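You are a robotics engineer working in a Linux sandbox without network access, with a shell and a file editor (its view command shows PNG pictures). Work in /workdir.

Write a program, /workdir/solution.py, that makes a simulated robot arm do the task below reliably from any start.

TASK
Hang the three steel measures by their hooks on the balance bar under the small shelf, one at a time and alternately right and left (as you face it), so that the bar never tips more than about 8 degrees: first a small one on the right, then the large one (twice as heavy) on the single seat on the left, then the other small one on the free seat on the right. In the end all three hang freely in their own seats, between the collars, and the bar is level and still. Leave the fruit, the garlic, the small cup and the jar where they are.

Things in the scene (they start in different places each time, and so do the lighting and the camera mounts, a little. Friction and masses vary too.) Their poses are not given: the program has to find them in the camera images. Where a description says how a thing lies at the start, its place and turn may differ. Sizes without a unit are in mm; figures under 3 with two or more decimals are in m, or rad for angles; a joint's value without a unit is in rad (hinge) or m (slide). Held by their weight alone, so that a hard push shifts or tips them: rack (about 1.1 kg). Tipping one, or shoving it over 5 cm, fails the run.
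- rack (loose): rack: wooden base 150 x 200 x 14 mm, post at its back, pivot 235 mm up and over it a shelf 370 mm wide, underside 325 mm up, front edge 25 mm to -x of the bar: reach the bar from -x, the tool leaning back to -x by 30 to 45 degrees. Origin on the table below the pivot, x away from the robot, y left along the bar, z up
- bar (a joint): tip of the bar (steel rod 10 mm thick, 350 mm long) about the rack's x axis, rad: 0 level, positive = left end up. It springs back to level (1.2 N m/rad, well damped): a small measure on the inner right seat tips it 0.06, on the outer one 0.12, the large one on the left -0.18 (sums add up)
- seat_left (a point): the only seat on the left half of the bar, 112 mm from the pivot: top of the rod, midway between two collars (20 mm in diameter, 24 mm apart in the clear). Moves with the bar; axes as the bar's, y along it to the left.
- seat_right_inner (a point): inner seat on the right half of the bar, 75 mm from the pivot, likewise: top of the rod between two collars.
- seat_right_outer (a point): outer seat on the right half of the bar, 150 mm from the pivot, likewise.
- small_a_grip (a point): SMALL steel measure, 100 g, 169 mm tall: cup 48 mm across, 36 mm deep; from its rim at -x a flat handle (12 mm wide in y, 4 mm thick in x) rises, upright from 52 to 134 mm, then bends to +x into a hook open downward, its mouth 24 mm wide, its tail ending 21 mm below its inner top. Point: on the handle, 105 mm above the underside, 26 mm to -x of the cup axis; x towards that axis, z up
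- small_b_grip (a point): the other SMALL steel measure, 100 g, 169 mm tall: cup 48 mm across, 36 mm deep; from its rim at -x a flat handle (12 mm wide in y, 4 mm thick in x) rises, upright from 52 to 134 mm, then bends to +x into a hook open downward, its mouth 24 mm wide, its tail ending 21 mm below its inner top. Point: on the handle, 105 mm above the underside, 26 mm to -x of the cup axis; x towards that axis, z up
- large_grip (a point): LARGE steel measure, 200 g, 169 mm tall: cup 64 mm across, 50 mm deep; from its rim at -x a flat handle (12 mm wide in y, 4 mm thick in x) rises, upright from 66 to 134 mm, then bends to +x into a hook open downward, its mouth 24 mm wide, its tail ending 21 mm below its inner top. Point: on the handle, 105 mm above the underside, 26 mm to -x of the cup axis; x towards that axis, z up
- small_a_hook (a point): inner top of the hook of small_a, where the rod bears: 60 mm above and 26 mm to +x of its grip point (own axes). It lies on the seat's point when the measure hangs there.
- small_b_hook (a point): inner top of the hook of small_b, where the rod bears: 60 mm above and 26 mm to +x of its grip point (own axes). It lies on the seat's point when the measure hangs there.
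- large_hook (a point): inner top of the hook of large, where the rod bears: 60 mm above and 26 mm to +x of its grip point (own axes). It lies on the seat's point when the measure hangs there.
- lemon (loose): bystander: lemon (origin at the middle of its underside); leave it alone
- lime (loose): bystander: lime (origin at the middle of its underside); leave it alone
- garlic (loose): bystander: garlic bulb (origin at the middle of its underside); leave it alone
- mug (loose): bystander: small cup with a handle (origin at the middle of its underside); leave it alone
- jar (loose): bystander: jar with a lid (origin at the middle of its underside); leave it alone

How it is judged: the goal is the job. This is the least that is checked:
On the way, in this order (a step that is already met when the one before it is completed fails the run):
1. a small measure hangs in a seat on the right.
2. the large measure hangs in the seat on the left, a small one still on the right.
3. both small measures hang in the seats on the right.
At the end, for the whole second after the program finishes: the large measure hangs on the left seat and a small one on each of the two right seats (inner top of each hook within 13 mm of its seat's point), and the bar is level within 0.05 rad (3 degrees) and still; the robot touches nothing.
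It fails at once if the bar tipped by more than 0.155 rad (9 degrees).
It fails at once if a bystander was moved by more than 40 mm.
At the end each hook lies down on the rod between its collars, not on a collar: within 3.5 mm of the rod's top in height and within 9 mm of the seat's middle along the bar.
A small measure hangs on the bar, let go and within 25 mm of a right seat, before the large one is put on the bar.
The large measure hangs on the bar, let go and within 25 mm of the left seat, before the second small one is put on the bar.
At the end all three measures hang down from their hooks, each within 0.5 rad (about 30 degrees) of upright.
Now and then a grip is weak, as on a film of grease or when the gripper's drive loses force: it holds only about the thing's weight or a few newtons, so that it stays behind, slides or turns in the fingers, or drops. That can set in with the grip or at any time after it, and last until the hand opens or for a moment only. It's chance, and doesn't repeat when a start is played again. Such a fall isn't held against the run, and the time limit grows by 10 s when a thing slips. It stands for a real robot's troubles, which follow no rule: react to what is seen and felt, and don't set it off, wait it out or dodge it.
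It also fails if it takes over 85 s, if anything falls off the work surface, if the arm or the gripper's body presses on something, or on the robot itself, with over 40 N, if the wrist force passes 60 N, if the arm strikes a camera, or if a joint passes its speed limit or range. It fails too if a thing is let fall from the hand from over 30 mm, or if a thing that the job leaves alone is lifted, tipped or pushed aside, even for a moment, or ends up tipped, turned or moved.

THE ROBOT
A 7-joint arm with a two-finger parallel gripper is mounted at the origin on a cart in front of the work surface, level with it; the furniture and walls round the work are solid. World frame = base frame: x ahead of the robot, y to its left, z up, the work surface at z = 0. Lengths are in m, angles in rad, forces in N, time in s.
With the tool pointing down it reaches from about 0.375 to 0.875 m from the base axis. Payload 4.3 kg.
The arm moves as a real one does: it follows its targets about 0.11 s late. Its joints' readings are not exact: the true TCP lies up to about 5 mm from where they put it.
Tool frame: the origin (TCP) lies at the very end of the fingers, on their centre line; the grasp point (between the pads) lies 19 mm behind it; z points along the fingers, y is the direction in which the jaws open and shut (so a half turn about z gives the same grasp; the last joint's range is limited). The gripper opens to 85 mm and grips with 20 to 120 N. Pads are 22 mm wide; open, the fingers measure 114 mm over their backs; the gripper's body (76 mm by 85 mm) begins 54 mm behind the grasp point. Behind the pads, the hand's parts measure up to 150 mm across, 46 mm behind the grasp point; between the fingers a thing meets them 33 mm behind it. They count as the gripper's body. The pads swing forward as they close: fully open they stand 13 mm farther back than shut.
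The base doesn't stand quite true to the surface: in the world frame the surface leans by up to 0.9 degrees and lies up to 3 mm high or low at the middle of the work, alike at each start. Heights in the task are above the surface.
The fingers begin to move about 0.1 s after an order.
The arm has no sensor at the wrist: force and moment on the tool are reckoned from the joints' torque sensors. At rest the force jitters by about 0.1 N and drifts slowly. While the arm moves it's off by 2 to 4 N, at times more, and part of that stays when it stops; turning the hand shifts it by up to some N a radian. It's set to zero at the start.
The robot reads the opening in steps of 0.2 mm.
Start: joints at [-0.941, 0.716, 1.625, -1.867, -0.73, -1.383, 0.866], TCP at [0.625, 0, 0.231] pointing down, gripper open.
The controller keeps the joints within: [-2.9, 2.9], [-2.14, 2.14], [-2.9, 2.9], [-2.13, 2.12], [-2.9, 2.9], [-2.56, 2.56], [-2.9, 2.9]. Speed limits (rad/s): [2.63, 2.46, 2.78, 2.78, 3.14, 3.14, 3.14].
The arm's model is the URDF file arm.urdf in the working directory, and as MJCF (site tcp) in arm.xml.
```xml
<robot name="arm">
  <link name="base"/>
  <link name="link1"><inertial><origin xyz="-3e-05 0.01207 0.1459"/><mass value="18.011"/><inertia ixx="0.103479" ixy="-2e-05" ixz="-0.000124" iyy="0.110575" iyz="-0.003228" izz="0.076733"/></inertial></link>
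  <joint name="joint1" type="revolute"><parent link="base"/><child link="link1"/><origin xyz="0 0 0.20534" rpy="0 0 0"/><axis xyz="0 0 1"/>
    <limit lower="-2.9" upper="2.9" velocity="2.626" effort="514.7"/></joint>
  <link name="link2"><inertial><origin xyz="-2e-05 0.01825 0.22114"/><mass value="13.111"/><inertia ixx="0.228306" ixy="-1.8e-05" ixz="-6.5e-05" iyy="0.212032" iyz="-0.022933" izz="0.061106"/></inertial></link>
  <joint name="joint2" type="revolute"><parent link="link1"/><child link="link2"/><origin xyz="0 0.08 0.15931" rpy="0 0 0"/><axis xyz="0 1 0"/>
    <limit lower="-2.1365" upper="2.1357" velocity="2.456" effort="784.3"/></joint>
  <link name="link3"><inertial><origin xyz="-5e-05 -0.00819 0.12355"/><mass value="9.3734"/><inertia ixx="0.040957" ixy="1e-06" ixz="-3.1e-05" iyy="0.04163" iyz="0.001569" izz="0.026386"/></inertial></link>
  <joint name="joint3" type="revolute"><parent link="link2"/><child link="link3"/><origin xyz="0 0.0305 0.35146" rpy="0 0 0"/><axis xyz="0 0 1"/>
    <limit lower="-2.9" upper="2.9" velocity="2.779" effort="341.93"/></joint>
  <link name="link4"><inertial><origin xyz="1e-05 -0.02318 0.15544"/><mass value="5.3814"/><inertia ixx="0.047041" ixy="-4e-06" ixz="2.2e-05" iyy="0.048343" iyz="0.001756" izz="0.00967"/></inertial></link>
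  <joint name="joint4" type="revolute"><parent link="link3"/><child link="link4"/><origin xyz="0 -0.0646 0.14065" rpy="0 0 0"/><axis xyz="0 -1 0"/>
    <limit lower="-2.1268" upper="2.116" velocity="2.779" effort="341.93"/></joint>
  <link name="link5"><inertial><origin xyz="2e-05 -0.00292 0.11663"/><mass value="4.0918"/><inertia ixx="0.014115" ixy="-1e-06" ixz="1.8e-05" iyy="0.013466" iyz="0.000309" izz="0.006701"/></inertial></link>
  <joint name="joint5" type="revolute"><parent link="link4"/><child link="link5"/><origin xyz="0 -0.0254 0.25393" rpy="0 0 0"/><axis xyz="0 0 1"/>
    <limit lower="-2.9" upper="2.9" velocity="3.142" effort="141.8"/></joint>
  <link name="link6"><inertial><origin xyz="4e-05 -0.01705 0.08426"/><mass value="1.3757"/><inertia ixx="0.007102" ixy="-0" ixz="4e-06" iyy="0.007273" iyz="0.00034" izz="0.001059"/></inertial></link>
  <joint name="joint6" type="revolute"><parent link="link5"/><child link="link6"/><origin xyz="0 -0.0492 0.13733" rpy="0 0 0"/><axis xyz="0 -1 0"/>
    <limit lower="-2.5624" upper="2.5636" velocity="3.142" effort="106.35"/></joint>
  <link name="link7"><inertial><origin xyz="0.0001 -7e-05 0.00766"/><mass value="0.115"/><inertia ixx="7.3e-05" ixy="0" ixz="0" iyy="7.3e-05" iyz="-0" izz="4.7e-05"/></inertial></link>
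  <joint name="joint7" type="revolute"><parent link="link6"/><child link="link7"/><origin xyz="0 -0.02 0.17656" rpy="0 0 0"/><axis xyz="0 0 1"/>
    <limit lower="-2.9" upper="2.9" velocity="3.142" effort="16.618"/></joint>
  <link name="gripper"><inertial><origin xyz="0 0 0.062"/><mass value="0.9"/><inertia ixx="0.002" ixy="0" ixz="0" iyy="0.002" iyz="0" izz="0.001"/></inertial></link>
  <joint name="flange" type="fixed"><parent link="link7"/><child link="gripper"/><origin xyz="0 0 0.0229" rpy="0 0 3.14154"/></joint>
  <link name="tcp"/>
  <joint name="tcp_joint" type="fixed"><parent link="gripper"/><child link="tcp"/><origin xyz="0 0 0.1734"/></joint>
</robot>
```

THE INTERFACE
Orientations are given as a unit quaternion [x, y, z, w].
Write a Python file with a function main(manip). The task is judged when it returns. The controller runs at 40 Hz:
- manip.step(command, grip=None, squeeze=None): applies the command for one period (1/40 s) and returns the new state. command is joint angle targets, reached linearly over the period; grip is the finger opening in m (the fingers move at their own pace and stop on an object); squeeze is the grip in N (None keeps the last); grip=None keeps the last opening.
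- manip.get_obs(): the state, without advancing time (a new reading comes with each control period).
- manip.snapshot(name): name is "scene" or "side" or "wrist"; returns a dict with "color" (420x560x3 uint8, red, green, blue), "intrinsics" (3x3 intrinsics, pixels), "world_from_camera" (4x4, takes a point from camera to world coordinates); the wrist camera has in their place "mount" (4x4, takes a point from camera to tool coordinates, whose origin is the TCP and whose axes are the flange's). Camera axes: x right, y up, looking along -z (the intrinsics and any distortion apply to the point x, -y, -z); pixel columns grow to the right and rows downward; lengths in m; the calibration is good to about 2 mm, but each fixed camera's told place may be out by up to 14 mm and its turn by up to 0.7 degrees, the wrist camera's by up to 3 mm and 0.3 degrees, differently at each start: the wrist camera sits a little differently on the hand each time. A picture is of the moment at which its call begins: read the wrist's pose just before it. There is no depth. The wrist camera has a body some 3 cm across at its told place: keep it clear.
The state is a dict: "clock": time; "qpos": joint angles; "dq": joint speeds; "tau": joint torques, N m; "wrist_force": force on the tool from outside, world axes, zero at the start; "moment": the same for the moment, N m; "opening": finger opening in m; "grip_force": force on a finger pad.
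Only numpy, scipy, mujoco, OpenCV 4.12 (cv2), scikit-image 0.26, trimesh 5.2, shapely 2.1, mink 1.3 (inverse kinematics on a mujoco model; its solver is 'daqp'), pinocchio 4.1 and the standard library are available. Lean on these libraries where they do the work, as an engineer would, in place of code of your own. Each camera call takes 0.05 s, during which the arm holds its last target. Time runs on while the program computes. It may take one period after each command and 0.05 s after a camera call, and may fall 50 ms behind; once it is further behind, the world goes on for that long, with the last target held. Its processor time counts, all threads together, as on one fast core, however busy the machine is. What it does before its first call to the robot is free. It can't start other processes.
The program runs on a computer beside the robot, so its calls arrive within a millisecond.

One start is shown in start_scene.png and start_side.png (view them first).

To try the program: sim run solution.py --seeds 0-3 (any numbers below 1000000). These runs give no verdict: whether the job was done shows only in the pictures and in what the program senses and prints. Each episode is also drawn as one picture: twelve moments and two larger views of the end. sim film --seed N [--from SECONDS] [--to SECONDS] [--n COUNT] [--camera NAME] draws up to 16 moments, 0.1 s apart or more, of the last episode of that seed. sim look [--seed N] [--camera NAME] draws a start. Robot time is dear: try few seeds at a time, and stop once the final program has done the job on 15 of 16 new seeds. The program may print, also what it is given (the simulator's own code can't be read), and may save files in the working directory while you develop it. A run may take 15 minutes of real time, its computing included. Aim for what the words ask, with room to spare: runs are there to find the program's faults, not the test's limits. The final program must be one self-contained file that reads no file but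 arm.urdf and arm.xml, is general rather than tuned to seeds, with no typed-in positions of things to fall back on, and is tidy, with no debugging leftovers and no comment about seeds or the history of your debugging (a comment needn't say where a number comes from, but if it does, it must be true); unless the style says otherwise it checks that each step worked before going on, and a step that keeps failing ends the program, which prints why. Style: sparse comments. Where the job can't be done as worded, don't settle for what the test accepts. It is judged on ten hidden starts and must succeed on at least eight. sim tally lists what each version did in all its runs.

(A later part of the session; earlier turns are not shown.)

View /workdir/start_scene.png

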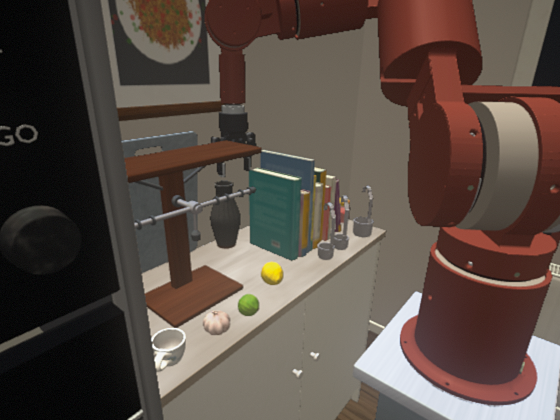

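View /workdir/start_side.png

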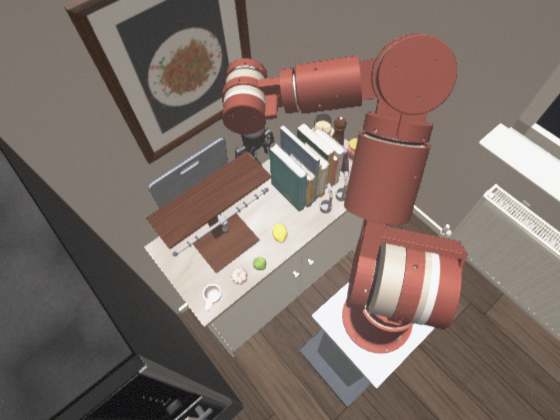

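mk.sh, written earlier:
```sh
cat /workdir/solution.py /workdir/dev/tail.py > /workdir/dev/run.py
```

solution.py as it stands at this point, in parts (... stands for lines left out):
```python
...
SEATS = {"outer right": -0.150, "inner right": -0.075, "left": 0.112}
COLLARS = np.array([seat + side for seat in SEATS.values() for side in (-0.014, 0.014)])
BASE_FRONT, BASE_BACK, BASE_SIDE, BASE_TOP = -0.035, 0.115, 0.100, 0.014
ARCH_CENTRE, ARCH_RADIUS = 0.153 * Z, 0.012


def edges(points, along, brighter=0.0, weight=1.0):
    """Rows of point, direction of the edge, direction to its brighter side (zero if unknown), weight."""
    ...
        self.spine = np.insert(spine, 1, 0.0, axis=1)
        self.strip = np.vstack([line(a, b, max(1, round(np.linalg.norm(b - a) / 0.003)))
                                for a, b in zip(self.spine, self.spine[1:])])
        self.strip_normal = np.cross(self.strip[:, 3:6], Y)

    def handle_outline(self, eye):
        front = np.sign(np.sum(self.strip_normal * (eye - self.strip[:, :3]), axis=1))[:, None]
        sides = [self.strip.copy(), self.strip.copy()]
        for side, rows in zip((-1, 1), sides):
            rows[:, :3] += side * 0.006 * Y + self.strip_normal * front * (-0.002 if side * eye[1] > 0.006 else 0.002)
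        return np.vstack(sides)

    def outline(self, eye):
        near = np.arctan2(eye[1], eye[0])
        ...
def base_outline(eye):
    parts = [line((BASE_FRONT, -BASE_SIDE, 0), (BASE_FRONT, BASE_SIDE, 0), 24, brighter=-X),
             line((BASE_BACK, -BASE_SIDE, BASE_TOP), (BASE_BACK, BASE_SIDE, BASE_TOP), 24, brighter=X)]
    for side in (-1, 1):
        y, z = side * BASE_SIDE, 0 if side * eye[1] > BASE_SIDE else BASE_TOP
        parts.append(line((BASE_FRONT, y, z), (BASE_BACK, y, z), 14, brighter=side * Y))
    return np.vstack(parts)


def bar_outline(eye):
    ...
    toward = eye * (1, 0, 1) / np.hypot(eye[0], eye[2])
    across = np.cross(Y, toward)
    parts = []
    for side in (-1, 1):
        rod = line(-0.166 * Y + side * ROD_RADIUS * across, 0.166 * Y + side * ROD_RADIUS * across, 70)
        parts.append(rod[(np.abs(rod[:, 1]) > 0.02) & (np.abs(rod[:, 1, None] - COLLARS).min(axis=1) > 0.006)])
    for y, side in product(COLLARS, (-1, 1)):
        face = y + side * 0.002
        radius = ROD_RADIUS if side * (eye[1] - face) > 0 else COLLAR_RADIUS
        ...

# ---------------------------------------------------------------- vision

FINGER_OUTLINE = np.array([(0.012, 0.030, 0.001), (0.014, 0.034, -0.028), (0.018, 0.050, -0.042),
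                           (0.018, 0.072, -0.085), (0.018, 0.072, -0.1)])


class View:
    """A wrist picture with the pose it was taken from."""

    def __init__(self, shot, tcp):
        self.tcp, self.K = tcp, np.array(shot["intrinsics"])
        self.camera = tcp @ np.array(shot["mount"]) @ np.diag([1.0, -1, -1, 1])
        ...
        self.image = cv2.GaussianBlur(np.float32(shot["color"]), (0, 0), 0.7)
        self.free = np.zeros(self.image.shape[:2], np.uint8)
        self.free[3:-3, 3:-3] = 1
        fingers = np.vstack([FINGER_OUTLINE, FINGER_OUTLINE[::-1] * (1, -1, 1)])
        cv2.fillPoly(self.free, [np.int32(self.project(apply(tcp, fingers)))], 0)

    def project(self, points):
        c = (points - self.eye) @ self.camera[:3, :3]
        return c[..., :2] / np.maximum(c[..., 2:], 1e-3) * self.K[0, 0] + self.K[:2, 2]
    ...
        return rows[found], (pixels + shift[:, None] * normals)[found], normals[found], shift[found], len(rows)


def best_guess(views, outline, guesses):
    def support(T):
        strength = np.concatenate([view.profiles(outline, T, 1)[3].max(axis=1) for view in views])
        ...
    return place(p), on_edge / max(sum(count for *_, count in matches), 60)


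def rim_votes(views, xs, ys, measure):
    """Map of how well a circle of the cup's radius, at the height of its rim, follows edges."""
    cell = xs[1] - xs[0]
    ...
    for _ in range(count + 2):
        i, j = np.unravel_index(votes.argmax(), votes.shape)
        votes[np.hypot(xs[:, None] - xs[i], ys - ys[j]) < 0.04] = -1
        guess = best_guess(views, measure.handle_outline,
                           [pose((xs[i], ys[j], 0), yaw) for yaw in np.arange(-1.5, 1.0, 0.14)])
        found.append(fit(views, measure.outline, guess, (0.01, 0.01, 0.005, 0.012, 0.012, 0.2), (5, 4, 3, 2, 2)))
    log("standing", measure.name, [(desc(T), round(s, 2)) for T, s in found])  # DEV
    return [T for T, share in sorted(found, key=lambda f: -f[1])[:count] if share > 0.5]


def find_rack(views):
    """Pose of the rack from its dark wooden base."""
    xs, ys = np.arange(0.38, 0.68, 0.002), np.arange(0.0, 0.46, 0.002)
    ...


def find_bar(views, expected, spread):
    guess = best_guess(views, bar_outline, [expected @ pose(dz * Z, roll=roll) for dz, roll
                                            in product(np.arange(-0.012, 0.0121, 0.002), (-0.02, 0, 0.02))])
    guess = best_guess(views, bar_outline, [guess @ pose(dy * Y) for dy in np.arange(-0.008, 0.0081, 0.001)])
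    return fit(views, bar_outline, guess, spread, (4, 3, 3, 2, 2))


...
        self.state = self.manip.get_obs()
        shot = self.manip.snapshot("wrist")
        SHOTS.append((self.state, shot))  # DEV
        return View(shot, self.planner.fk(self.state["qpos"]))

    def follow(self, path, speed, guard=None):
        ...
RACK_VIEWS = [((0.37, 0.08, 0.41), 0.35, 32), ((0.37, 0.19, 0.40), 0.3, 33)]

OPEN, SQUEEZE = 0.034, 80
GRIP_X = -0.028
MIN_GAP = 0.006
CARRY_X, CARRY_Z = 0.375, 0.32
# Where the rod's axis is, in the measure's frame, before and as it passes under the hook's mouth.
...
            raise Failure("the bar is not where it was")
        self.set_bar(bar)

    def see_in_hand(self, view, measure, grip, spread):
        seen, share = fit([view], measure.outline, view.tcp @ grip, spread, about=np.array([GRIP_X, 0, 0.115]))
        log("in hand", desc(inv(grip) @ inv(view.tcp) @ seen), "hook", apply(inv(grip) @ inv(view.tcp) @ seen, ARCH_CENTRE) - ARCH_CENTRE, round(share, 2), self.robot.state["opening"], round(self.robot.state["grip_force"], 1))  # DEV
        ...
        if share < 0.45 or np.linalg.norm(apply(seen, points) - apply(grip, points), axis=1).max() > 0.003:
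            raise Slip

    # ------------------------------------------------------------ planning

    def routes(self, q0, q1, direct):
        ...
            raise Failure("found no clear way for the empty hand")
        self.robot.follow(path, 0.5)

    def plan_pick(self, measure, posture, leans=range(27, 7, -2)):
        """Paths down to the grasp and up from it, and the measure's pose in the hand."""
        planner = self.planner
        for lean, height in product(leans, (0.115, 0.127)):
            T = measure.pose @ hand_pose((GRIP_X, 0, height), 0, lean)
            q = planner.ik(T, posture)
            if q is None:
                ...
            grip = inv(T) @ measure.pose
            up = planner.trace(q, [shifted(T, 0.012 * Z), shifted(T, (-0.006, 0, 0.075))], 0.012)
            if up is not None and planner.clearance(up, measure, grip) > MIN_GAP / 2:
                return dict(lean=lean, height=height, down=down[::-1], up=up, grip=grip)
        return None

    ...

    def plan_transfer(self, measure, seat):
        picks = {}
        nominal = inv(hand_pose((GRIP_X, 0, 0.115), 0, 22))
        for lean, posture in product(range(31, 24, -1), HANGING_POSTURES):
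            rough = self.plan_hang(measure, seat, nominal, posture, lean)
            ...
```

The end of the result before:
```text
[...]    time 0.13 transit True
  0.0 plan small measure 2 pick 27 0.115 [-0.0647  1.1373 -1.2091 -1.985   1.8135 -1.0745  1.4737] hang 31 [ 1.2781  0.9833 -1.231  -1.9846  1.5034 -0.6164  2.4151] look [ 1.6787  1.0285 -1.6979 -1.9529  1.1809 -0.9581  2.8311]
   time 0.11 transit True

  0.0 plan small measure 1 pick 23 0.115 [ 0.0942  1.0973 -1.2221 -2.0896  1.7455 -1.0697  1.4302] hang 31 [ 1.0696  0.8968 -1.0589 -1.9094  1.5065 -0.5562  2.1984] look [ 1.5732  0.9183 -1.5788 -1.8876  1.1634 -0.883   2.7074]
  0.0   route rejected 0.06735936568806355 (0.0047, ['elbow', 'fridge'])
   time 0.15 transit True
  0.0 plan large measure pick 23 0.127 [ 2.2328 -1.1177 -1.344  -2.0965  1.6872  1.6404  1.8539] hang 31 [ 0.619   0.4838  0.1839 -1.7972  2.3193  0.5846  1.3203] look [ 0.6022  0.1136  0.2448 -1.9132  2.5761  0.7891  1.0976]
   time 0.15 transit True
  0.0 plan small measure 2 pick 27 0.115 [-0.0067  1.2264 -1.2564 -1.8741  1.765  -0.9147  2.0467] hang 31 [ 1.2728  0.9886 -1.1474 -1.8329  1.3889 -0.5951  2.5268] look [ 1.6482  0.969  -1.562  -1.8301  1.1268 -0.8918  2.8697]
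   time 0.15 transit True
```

```bash
cd /workdir; cat > dev/view.py <<'E'
import pickle,sys,cv2,numpy as np
d=pickle.load(open(f'dev/ep/{sys.argv[1]}.pkl','rb'))['draw']
idx=[int(a) for a in sys.argv[2:]] or range(len(d));s=2 if len(idx)<=4 else 1 ;ims=[]
for i in idx:
    t,im,fr,ps=d[i];im=cv2.resize(np.uint8(im[...,::-1]*(.7+.3*fr[...,None])),None,fx=s,fy=s,interpolation=cv2.INTER_CUBIC)
    for p in ps:
        for u,v in (p+.5)*s-.5:
            if 0<=u<im.shape[1]-1 and 0<=v<im.shape[0]-1:im[int(round(v)),int(round(u))]=(0,0,255)
    im=im[::-1,::-1].copy();cv2.putText(im,f'{i} t={t:.1f}',(5,15),0,.5,(0,255,255));ims.append(im)
w=2 if s==2 else 4
while len(ims)%w:ims.append(0*ims[0])
cv2.imwrite('dev/t.png',np.vstack([np.hstack(ims[i:i+w]) for i in range(0,len(ims),w)]))
E
sed -i 's/    def plan_pick(self, measure, posture, leans/    def plan_pick(self, measure, posture, leans/' solution.py; sh dev/mk.sh; sim run dev/run.py --seeds 15
```

```text
seed 15: stopped at 13.10 s: the program stopped with an error, or used up its computing time (13.1 s, 0.23 s of it while the program computed)
  peaks (forces smoothed over 0.04 s; joint_speed as a share of its limit): {'wrist_N': 4.41, 'joint_speed': 0.57}
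  printed:
    Traceback (most recent call last):
      File "/workdir/dev/run.py", line 816, in main
        Job(manip).run()
        ~~~~~~~~~~~~~~^^
      File "/workdir/dev/run.py", line 586, in run
        self.transfer(measure, seat)
        ~~~~~~~~~~~~~^^^^^^^^^^^^^^^
      File "/workdir/dev/run.py", line 785, in transfer
        self.check_grip(robot.look(), measure, grip)
        ~~~~~~~~~~~~~~~^^^^^^^^^^^^^^^^^^^^^^^^^^^^^
      File "/workdir/dev/run.py", line 664, in check_grip
        raise Slip
    program.Slip
      6.7 standing large measure [(array([ 0.4726, -0.0248,  0.0059, -0.2118, -0.0027, -0.0066]), np.float64(0.68)), (array([ 0.4082,  0.0413, -0.0038, -1.009 , -0.003 ,  0.0022]), np.float64(0.16)), (array([ 0.5156, -0.4087, -0.0051,  0.7048,  0.0027,  0.0003]), np.float64(0.25))]
      6.8 standing small measure 1 [(array([ 0.4099, -0.2467,  0.0069, -0.5598, -0.0134, -0.0041]), np.float64(0.74)), (array([0.4061, 0.1501, 0.0003, 0.2502, 0.0003, 0.0011]), np.float64(0.29)), (array([ 0.4201, -0.3296,  0.0083, -0.4808, -0.0112, -0.0021]), np.float64(0.74)), (array([ 0.4056,  0.0347,  0.0013, -0.6066, -0.0027, -0.0006]), np.float64(0.22))]
      8.8 base [ 0.5063  0.2282  0.0011 -0.0251  0.0047  0.0012] 0.8881578947368421
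      8.8 bar [ 0.5057  0.2271  0.2423 -0.0225  0.0046  0.0193] 0.7730263157894737 rel [-0.0017 -0.0008  0.2413  0.0026 -0.0001  0.0181]
      8.9 plan small measure 2 pick 23 0.115 [ 0.2079  1.1378 -1.2581 -2.0857  1.7748 -0.9891  1.7191] hang 31 [ 1.0204  0.8975 -1.1576 -2.055   1.659  -0.6255  2.0049] look [ 1.5548  0.9838 -1.7366 -2.004   1.2409 -0.9826  2.6031]
      8.9   route rejected 0.06078826298866191 (-0.0016, ['elbow', 'fridge'])
     10.7 pregrasp [ 0.4102 -0.2474  0.0047 -0.5567 -0.0144 -0.0048] 0.7 rel [ 0.0006 -0.0004 -0.0022  0.0031 -0.001  -0.0006]
     12.5 in hand [ 0.0004 -0.0021 -0.0005 -0.0098 -0.0019 -0.0024] hook [ 0.0001 -0.0018 -0.0005] 0.5 0.011792 10.4
     13.1 in hand [-0.0016 -0.      0.0006 -0.0009  0.0107  0.0005] hook [ 0.0001 -0.0001  0.0006] 0.12 0.011968 3.6
     13.1 end
    saved 0
seed 15 drawn, picture: /workdir/pics/film_6_15.png
1 run
```

```bash
cd /workdir; python dev/view.py 0 1 2 3 4; python - <<'E'
import pickle,numpy as np
np.set_printoptions(precision=4,suppress=True,linewidth=200)
tr=pickle.load(open('dev/ep/0.pkl','rb'))['trace']
for q,s in tr:
    if s['clock']>11.3:print(round(s['clock'],3),round(s['opening'],4),round(s['grip_force'],1),s['wrist_force'],s['qpos']-q)
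E
```

View /workdir/dev/t.png

```text
11.325 0.034 0.0 [-2.4964 -2.354   3.5075] [ 0.0208 -0.0168 -0.0293 -0.0002 -0.0336 -0.0121  0.0246]
11.35 0.034 0.0 [-3.1666 -3.0452  2.1991] [ 0.02   -0.0169 -0.0283 -0.0009 -0.0333 -0.0118  0.0243]
11.375 0.034 0.0 [-2.5099 -3.2308  1.5071] [ 0.0192 -0.0168 -0.0272 -0.0016 -0.0329 -0.0114  0.0238]
11.4 0.034 0.0 [-2.5697 -3.1747  1.5523] [ 0.0182 -0.0165 -0.0259 -0.0023 -0.0321 -0.011   0.0231]
11.425 0.034 0.0 [-2.0378 -1.8381  1.1355] [ 0.0172 -0.016  -0.0244 -0.003  -0.031  -0.0103  0.0222]
11.45 0.034 0.0 [-2.5462 -2.5828  1.7279] [ 0.0159 -0.0153 -0.0227 -0.0037 -0.0295 -0.0097  0.0212]
11.475 0.034 0.0 [-2.2258 -2.0916  2.3726] [ 0.0146 -0.0144 -0.0208 -0.0042 -0.0278 -0.0089  0.0199]
11.5 0.034 0.0 [-2.2731 -1.6828  2.0465] [ 0.0132 -0.0134 -0.0188 -0.0045 -0.0258 -0.0083  0.0186]
11.525 0.034 0.0 [-3.1113 -1.9685  2.745 ] [ 0.0118 -0.0121 -0.0167 -0.0045 -0.0237 -0.0075  0.0172]
11.55 0.034 0.0 [-3.4343 -1.4535  1.4264] [ 0.0102 -0.0107 -0.0146 -0.0044 -0.0213 -0.0068  0.0156]
11.575 0.034 0.0 [-2.9798 -0.8737  3.139 ] [ 0.0088 -0.0092 -0.0125 -0.004  -0.019  -0.006   0.014 ]
11.6 0.034 0.0 [-3.5022 -1.4637  3.0307] [ 0.0073 -0.0076 -0.0105 -0.0035 -0.0166 -0.0052  0.0124]
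11.625 0.034 0.0 [-3.4053 -1.8883  2.9866] [ 0.006  -0.0061 -0.0088 -0.0028 -0.0143 -0.0045  0.0108]
11.65 0.034 0.0 [-3.3658 -1.5691  2.8101] [ 0.0046 -0.0046 -0.0071 -0.0022 -0.0121 -0.0038  0.0092]
11.675 0.034 0.0 [-3.1568 -1.6811  2.1292] [ 0.0035 -0.0033 -0.0057 -0.0016 -0.01   -0.0032  0.0077]
11.7 0.034 0.0 [-3.1296 -1.8313  1.9975] [ 0.0025 -0.0021 -0.0044 -0.001  -0.008  -0.0026  0.0063]
11.725 0.034 0.0 [-2.8242 -2.102   1.484 ] [ 0.0016 -0.001  -0.0033 -0.0005 -0.0062 -0.0021  0.005 ]
11.75 0.034 0.0 [-2.2434 -1.8407  1.9894] [ 0.0008 -0.0002 -0.0023 -0.0002 -0.0046 -0.0017  0.0038]
11.775 0.034 0.0 [-2.2563 -2.0386  1.732 ] [ 0.0003  0.0004 -0.0017  0.0001 -0.0033 -0.0014  0.0028]
11.8 0.034 0.0 [-2.0885 -2.0313  1.7612] [-0.      0.0008 -0.0011  0.0003 -0.0021 -0.0011  0.0019]
11.825 0.034 0.0 [-2.1693 -1.9399  1.809 ] [-0.0002  0.0009 -0.0008  0.0003 -0.0013 -0.0008  0.0013]
11.85 0.034 0.0 [-2.2505 -1.9069  1.9406] [-0.0002  0.0009 -0.0007  0.0003 -0.0008 -0.0007  0.0008]
11.875 0.034 0.0 [-2.4318 -2.0381  2.0285] [-0.0002  0.0009 -0.0007  0.0003 -0.0006 -0.0006  0.0005]
11.9 0.034 0.0 [-2.4183 -1.9489  2.1873] [-0.0003  0.0009 -0.0008  0.0003 -0.0004 -0.0005  0.0003]
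11.925 0.034 0.0 [-2.5199 -1.9744  2.0031] [-0.0002  0.0009 -0.0008  0.0003 -0.0005 -0.0004  0.0002]
11.95 0.034 0.0 [-2.4601 -1.9737  2.0538] [-0.0003  0.0009 -0.0008  0.0003 -0.0005 -0.0004  0.0001]
11.975 0.0315 0.0 [-2.5294 -2.0038  2.0424] [-0.0003  0.0009 -0.0008  0.0003 -0.0005 -0.0003 -0.    ]
12.0 0.0282 0.0 [-2.5294 -2.0048  2.0498] [-0.0003  0.0009 -0.0008  0.0003 -0.0005 -0.0003 -0.    ]
12.025 0.0245 0.0 [-2.5069 -1.9744  1.9468] [-0.0002  0.0009 -0.0007  0.0003 -0.0004 -0.0003  0.    ]
12.05 0.0208 0.0 [-2.5547 -2.0905  1.9541] [-0.0002  0.0009 -0.0008  0.0003 -0.0004 -0.0002  0.    ]
12.075 0.0169 0.2 [-2.6189 -1.7336  2.302 ] [-0.0002  0.0009 -0.0007  0.0002 -0.0005 -0.0002 -0.    ]
12.1 0.0132 0.1 [-2.5404 -1.7554  2.0354] [-0.0002  0.0009 -0.0008  0.0003 -0.0004 -0.0002 -0.0001]
12.125 0.0104 78.0 [-3.7664 -2.046   6.9975] [-0.0002  0.0009 -0.0008  0.0003 -0.0004 -0.0002 -0.    ]
12.15 0.0102 77.9 [-3.5676 -2.1419  5.9926] [-0.0003  0.0009 -0.0008  0.0003 -0.0005 -0.0002 -0.    ]
12.175 0.0102 77.9 [-3.3414 -2.0639  5.8374] [-0.0002  0.0009 -0.0008  0.0003 -0.0005 -0.0002 -0.    ]
12.2 0.0102 77.9 [-3.4543 -2.163   5.9746] [-0.0002  0.0009 -0.0008  0.0003 -0.0005 -0.0002 -0.    ]
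12.225 0.0102 77.9 [-3.4208 -2.0929  5.903 ] [-0.0003  0.0009 -0.0007  0.0003 -0.0004 -0.0001 -0.    ]
12.25 0.0102 77.9 [-3.5208 -2.1511  5.8689] [-0.0002  0.0009 -0.0008  0.0003 -0.0005 -0.0002 -0.    ]
12.275 0.0102 77.9 [-3.635  -2.0288  6.3156] [-0.0002  0.0009 -0.0008  0.0003 -0.0004 -0.0002 -0.0001]
12.3 0.0102 78.0 [-4.0618 -1.8863  6.9601] [-0.0002  0.0009 -0.0008  0.0003 -0.0002 -0.0002 -0.0001]
12.325 0.0102 77.8 [-2.6089 -2.0887  1.741 ] [-0.0003  0.0009 -0.0008  0.0003 -0.     -0.0002 -0.0001]
12.35 0.0102 77.7 [-2.6881 -2.0927  1.7672] [-0.0002  0.0009 -0.0008  0.0003  0.0002 -0.0002 -0.    ]
12.375 0.0106 61.0 [-2.6052 -1.9466  1.4975] [-0.0002  0.0009 -0.0007  0.0003  0.0003 -0.0002 -0.    ]
12.4 0.0114 24.9 [-2.7404 -1.7239  1.5404] [-0.0002  0.0009 -0.0007  0.0003  0.0003 -0.0003 -0.    ]
12.425 0.0118 10.4 [-2.4085 -1.4473  2.3209] [-0.0002  0.0009 -0.0007  0.0003  0.0003 -0.0002 -0.0001]
12.5 0.012 4.1 [-2.7935 -1.973   2.6989] [-0.0003  0.0009 -0.0002  0.0003  0.0004 -0.0002 -0.0001]
12.525 0.012 3.9 [-2.8771 -2.2252  2.5999] [-0.0003  0.001   0.      0.0002  0.0006 -0.0002 -0.0002]
12.55 0.012 3.8 [-2.8438 -2.3993  2.4862] [-0.0005  0.0011  0.0005  0.0001  0.001  -0.0001 -0.0007]
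12.575 0.012 3.8 [-2.6921 -2.3352  2.3627] [-0.0008  0.0015  0.0011 -0.0001  0.0019  0.     -0.0016]
12.6 0.012 3.8 [-2.6868 -2.4405  2.0277] [-0.0014  0.0019  0.0021 -0.0005  0.0034  0.0003 -0.0028]
12.625 0.012 3.8 [-2.7    -2.4937  1.9591] [-0.0022  0.0026  0.0034 -0.001   0.0053  0.0005 -0.0046]
12.65 0.012 3.8 [-2.6392 -2.4702  1.7767] [-0.0032  0.0033  0.005  -0.0016  0.0078  0.0009 -0.0069]
12.675 0.012 3.8 [-2.6962 -2.7367  1.6284] [-0.0043  0.0041  0.0069 -0.0024  0.0106  0.0013 -0.0095]
12.7 0.012 3.8 [-2.6365 -3.0305  1.427 ] [-0.0056  0.0049  0.0091 -0.0032  0.0137  0.0019 -0.0117]
12.725 0.012 3.8 [-2.2486 -3.014   0.9567] [-0.0068  0.0056  0.0113 -0.004   0.0167  0.0024 -0.0124]
12.75 0.012 3.8 [-2.0844 -2.7214  0.7074] [-0.0078  0.006   0.0132 -0.0046  0.0186  0.003  -0.0126]
12.775 0.012 3.8 [-1.6798 -2.3706 -0.1166] [-0.0084  0.0062  0.0145 -0.005   0.0192  0.0035 -0.0129]
12.8 0.012 3.8 [-1.7599 -2.1973 -0.9897] [-0.0087  0.0061  0.0149 -0.0052  0.0185  0.004  -0.0128]
12.825 0.012 3.8 [-1.134  -2.5878 -1.5508] [-0.0085  0.0056  0.0145 -0.0049  0.0168  0.0044 -0.0121]
12.85 0.012 3.9 [-1.5221 -2.8364 -0.9979] [-0.0079  0.0049  0.0132 -0.0044  0.0142  0.0048 -0.0109]
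12.875 0.012 3.9 [-1.8527 -2.472  -0.6752] [-0.0069  0.004   0.0112 -0.0037  0.0113  0.0051 -0.0096]
12.9 0.012 3.8 [-2.0943 -1.895  -0.0917] [-0.0058  0.0028  0.0087 -0.0028  0.0084  0.0052 -0.0079]
12.925 0.012 3.8 [-2.0671 -1.7544  0.105 ] [-0.0044  0.0017  0.0061 -0.0019  0.0059  0.0053 -0.0063]
12.95 0.012 3.8 [-2.846  -1.8355  0.1019] [-0.0032  0.0005  0.0035 -0.001   0.0038  0.0054 -0.0047]
12.975 0.012 3.7 [-2.7357 -1.9337  0.7746] [-0.0019 -0.0005  0.0013 -0.0002  0.0024  0.0054 -0.0034]
13.0 0.012 3.7 [-2.5464 -1.9389  0.2263] [-0.0009 -0.0013 -0.0004  0.0004  0.0016  0.0052 -0.0025]
13.025 0.012 3.6 [-2.6619 -1.5601  0.8662] [-0.0002 -0.0018 -0.0014  0.0007  0.0013  0.0048 -0.0018]
13.05 0.012 3.6 [-2.6744 -1.5813  0.7872] [ 0.0002 -0.0021 -0.0019  0.0008  0.0012  0.0041 -0.0013]
```

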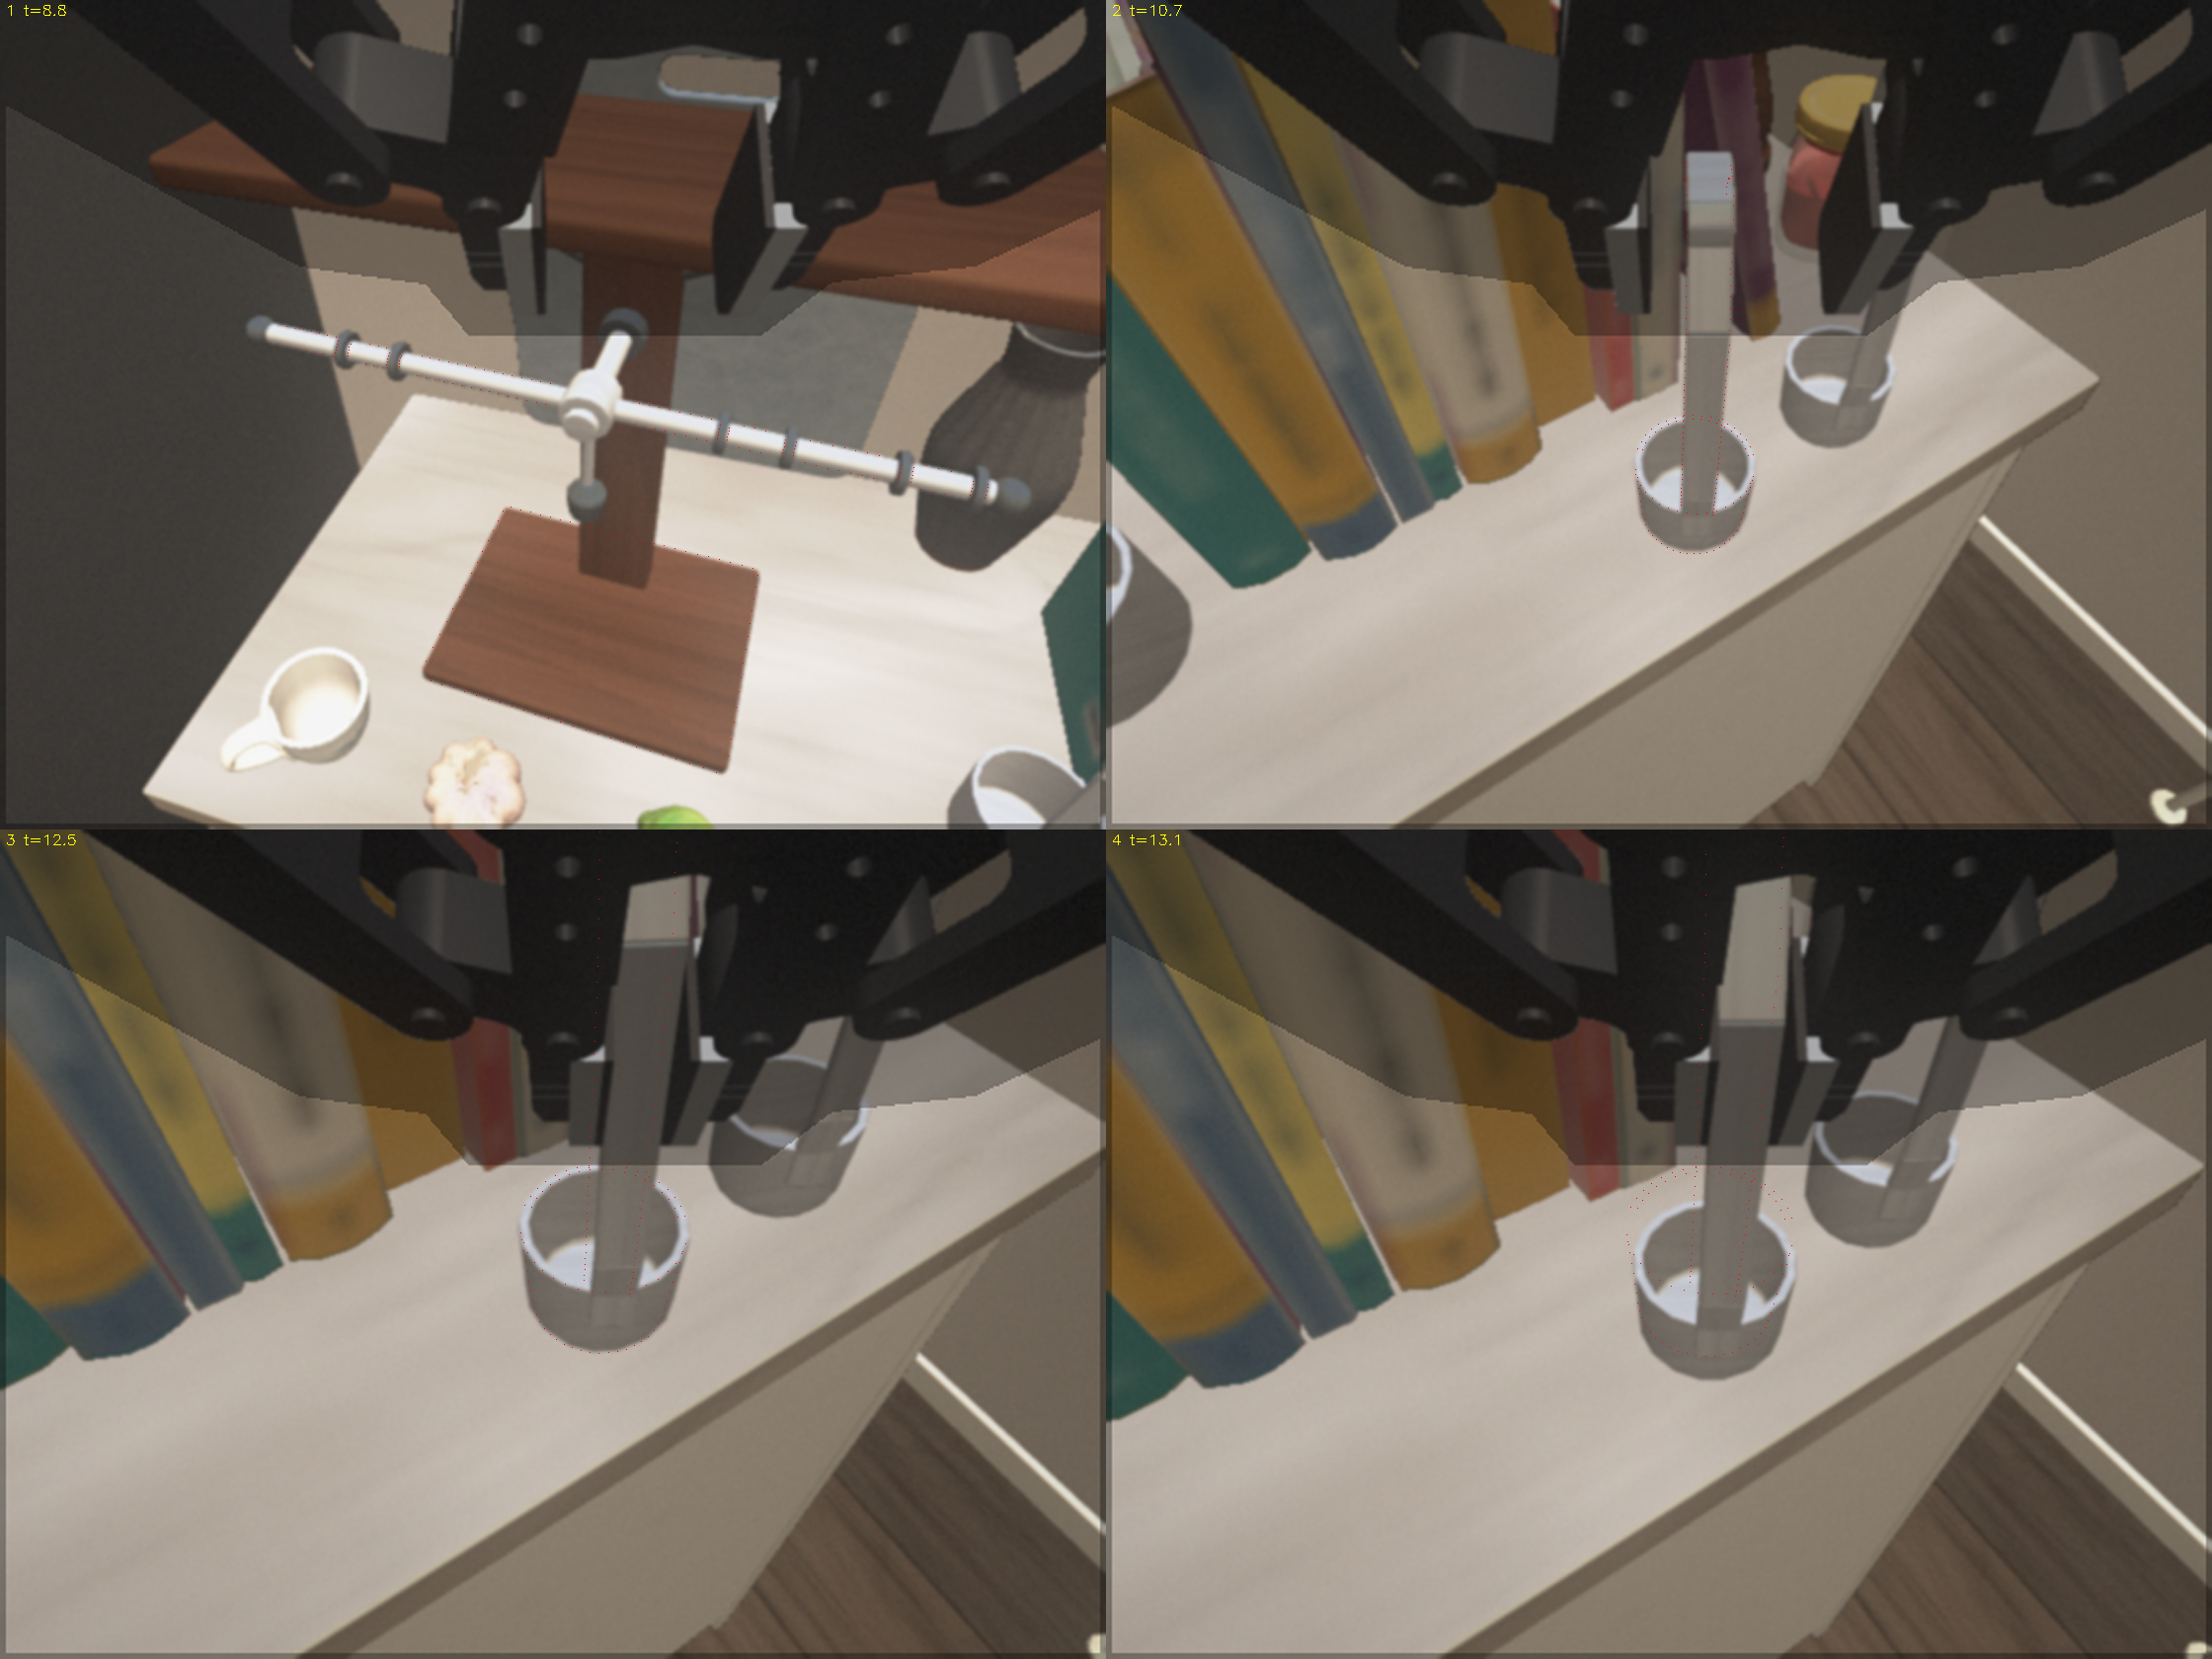

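```bash
cd /workdir; python - <<'E'
s=open('solution.py').read()
def rep(a,b,n=1):
    global s
    assert s.count(a)>=1,a
    s=s.replace(a,b)
def block(a,b,new):
    global s
    i=s.index(a);j=s.index(b,i);s=s[:i]+new+s[j:]
block("FINGER_OUTLINE = ","class View",'''# One finger as the camera sees it, in the tool frame, with y counted from the pad's face.
FINGER_OUTLINE = np.array([(0.012, 0.002, -0.1), (0.012, 0.002, 0.0), (0.012, 0.014, 0.0), (0.014, 0.02, -0.028),
                           (0.018, 0.038, -0.042), (0.018, 0.064, -0.085), (0.018, 0.064, -0.1)])


''')
rep("def __init__(self, shot, tcp):","def __init__(self, shot, tcp, opening):")
block("        fingers = np.vstack([FINGER","    def project",'''        for side in (-1, 1):
            finger = (FINGER_OUTLINE + opening / 2 * Y) * (1, side, 1)
            cv2.fillPoly(self.free, [np.int32(self.project(apply(tcp, finger)))], 0)

''')
rep('View(shot, self.planner.fk(self.state["qpos"]))','View(shot, self.planner.fk(self.state["qpos"]), self.state["opening"])')
rep("        return np.vstack(sides)\n","        return np.vstack([*sides, self.bend])\n")
rep("        self.strip_normal = np.cross(self.strip[:, 3:6], Y)\n","        self.strip_normal = np.cross(self.strip[:, 3:6], Y)\n        self.bend = line((-0.0278, -0.005, 0.135), (-0.0278, 0.005, 0.135), 10, brighter=Z + X)\n")
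block("def best_guess","def fit(",'''def ranked(views, outline, guesses, reach=1):
    """The guessed poses, the best supported by edges first."""
    def support(T):
        strength = np.concatenate([view.profiles(outline, T, reach)[3].max(axis=1) for view in views])
        return np.sum(strength / (strength + 10)) / (len(strength) + 20)

    return sorted(guesses, key=support, reverse=True)


''')
rep("def rim_votes",'''def search(views, outline, guesses, spread, about=0 * Z, keep=4):
    """Best fit among those started from the most promising guesses."""
    fits = [fit(views, outline, T, spread, (6, 4, 3, 2, 2), about) for T in ranked(views, outline, guesses, 2)[:keep]]
    return max(fits, key=lambda result: result[1])


def rim_votes''')
rep("""best_guess(views, measure.handle_outline,
                           [pose((xs[i], ys[j], 0), yaw) for yaw in np.arange(-1.5, 1.0, 0.14)])""","""ranked(views, measure.handle_outline,
                       [pose((xs[i], ys[j], 0), yaw) for yaw in np.arange(-np.pi, np.pi, 0.14)])[0]""")
block("    guess = best_guess(views, bar_outline, [expected","    return fit(views, bar_outline",'''    offsets = product(np.arange(-0.012, 0.0121, 0.002), (-0.02, 0, 0.02))
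    guess = ranked(views, bar_outline, [expected @ pose(dz * Z, roll=roll) for dz, roll in offsets])[0]
    guess = ranked(views, bar_outline, [guess @ pose(dy * Y) for dy in np.arange(-0.008, 0.0081, 0.001)])[0]
''')
rep("def find_rack(",'''def find_in_hand(view, measure, grip, slides, shifts=(0,), turns=(0,)):
    """The measure's pose in the tool frame, sought along its handle, across the pads and turned between them."""
    guesses = [view.tcp @ grip @ pose(GRIP_POINT, pitch=turn) @ pose(shift * Y - slide * Z - GRIP_POINT)
               for slide, shift, turn in product(slides, shifts, turns)]
    seen, share = search([view], measure.outline, guesses, (0.003, 0.002, 0.004, 0.015, 0.04, 0.03), GRIP_POINT)
    d = inv(grip) @ inv(view.tcp) @ seen; log("in hand", len(guesses), desc(d), "hook", apply(d, ARCH_CENTRE) - ARCH_CENTRE, round(share, 2)); draw(view, [(measure.outline, seen)])  # DEV
    return inv(view.tcp) @ seen, share


def find_rack(''')
rep("ARCH_CENTRE, ARCH_RADIUS = 0.153 * Z, 0.012\n","ARCH_CENTRE, ARCH_RADIUS = 0.153 * Z, 0.012\nGRIP_POINT = np.array([-0.028, 0, 0.115])\n")
rep("GRIP_X = -0.028\n","")
rep("(GRIP_X, 0, 0.115), 0, 22","GRIP_POINT, 0, 22")
rep("for lean, height in product(leans, (0.115, 0.127)):","for lean, higher in product(leans, (0, 0.012)):")
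rep("hand_pose((GRIP_X, 0, height), 0, lean)","hand_pose(GRIP_POINT + higher * Z, 0, lean)")
rep("height=height","height=higher")
block("    def see_in_hand","    # ------------------------------------------------------------ planning","")
open('solution.py','w').write(s)
E
sh dev/mk.sh; cat > dev/t11.py <<'E'
from run import *
import run
d=pickle.load(open('dev/ep/0.pkl','rb'))
m=Measure('s',.024,.036,.1);P=Planner([m])
V=[View(sh,P.fk(st['qpos']),st['opening']) for st,sh in d['shots']]
class F:
    def get_obs(s):return dict(clock=0)
run.MANIP=F()
M=pose((.4099,-.2467,.0069),-.5598,-.0134,-.0041)
seen,sh=fit([V[5]],m.outline,M,(0.006, 0.006, 0.004, 0.008, 0.008, 0.05), (7, 5, 3, 2, 2));print(desc(seen),sh);draw(V[5],[(m.outline,seen)])
g,s=find_in_hand(V[6],m,inv(V[6].tcp)@seen,(0,),np.arange(-.005,.0051,.001));print(desc(inv(g)))
t=time.process_time();find_in_hand(V[7],m,g,(0,));find_in_hand(V[7],m,g,np.arange(0,.05,.004),turns=np.arange(-.3,.6,.03));print(time.process_time()-t)
pickle.dump(dict(draw=[(t,np.uint8(v.image),fr,p) for t,v,fr,p in DRAW]),open('dev/x.pkl','wb'))
E
python dev/t11.py; python dev/view.py ../x
```

View /workdir/dev/t.png

```text
[ 0.4095 -0.2469  0.0061 -0.5642 -0.0107 -0.0025] 0.680952380952381
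  0.0 in hand 11 [-0.002  -0.0026  0.0009  0.0371  0.0173  0.0009] hook [ 0.0006 -0.0026  0.0009] 0.58
[-0.0194  0.003   0.0948  3.1134  0.4225 -3.1377]
  0.0 in hand 1 [-0.0018 -0.0004 -0.0005  0.0091  0.0068 -0.0052] hook [-0.0008  0.0004 -0.0005] 0.3
  0.0 in hand 390 [-0.0013 -0.0012 -0.0145 -0.0259  0.0051 -0.0023] hook [-0.0006 -0.0009 -0.0145] 0.63
0.3636765070000001
```

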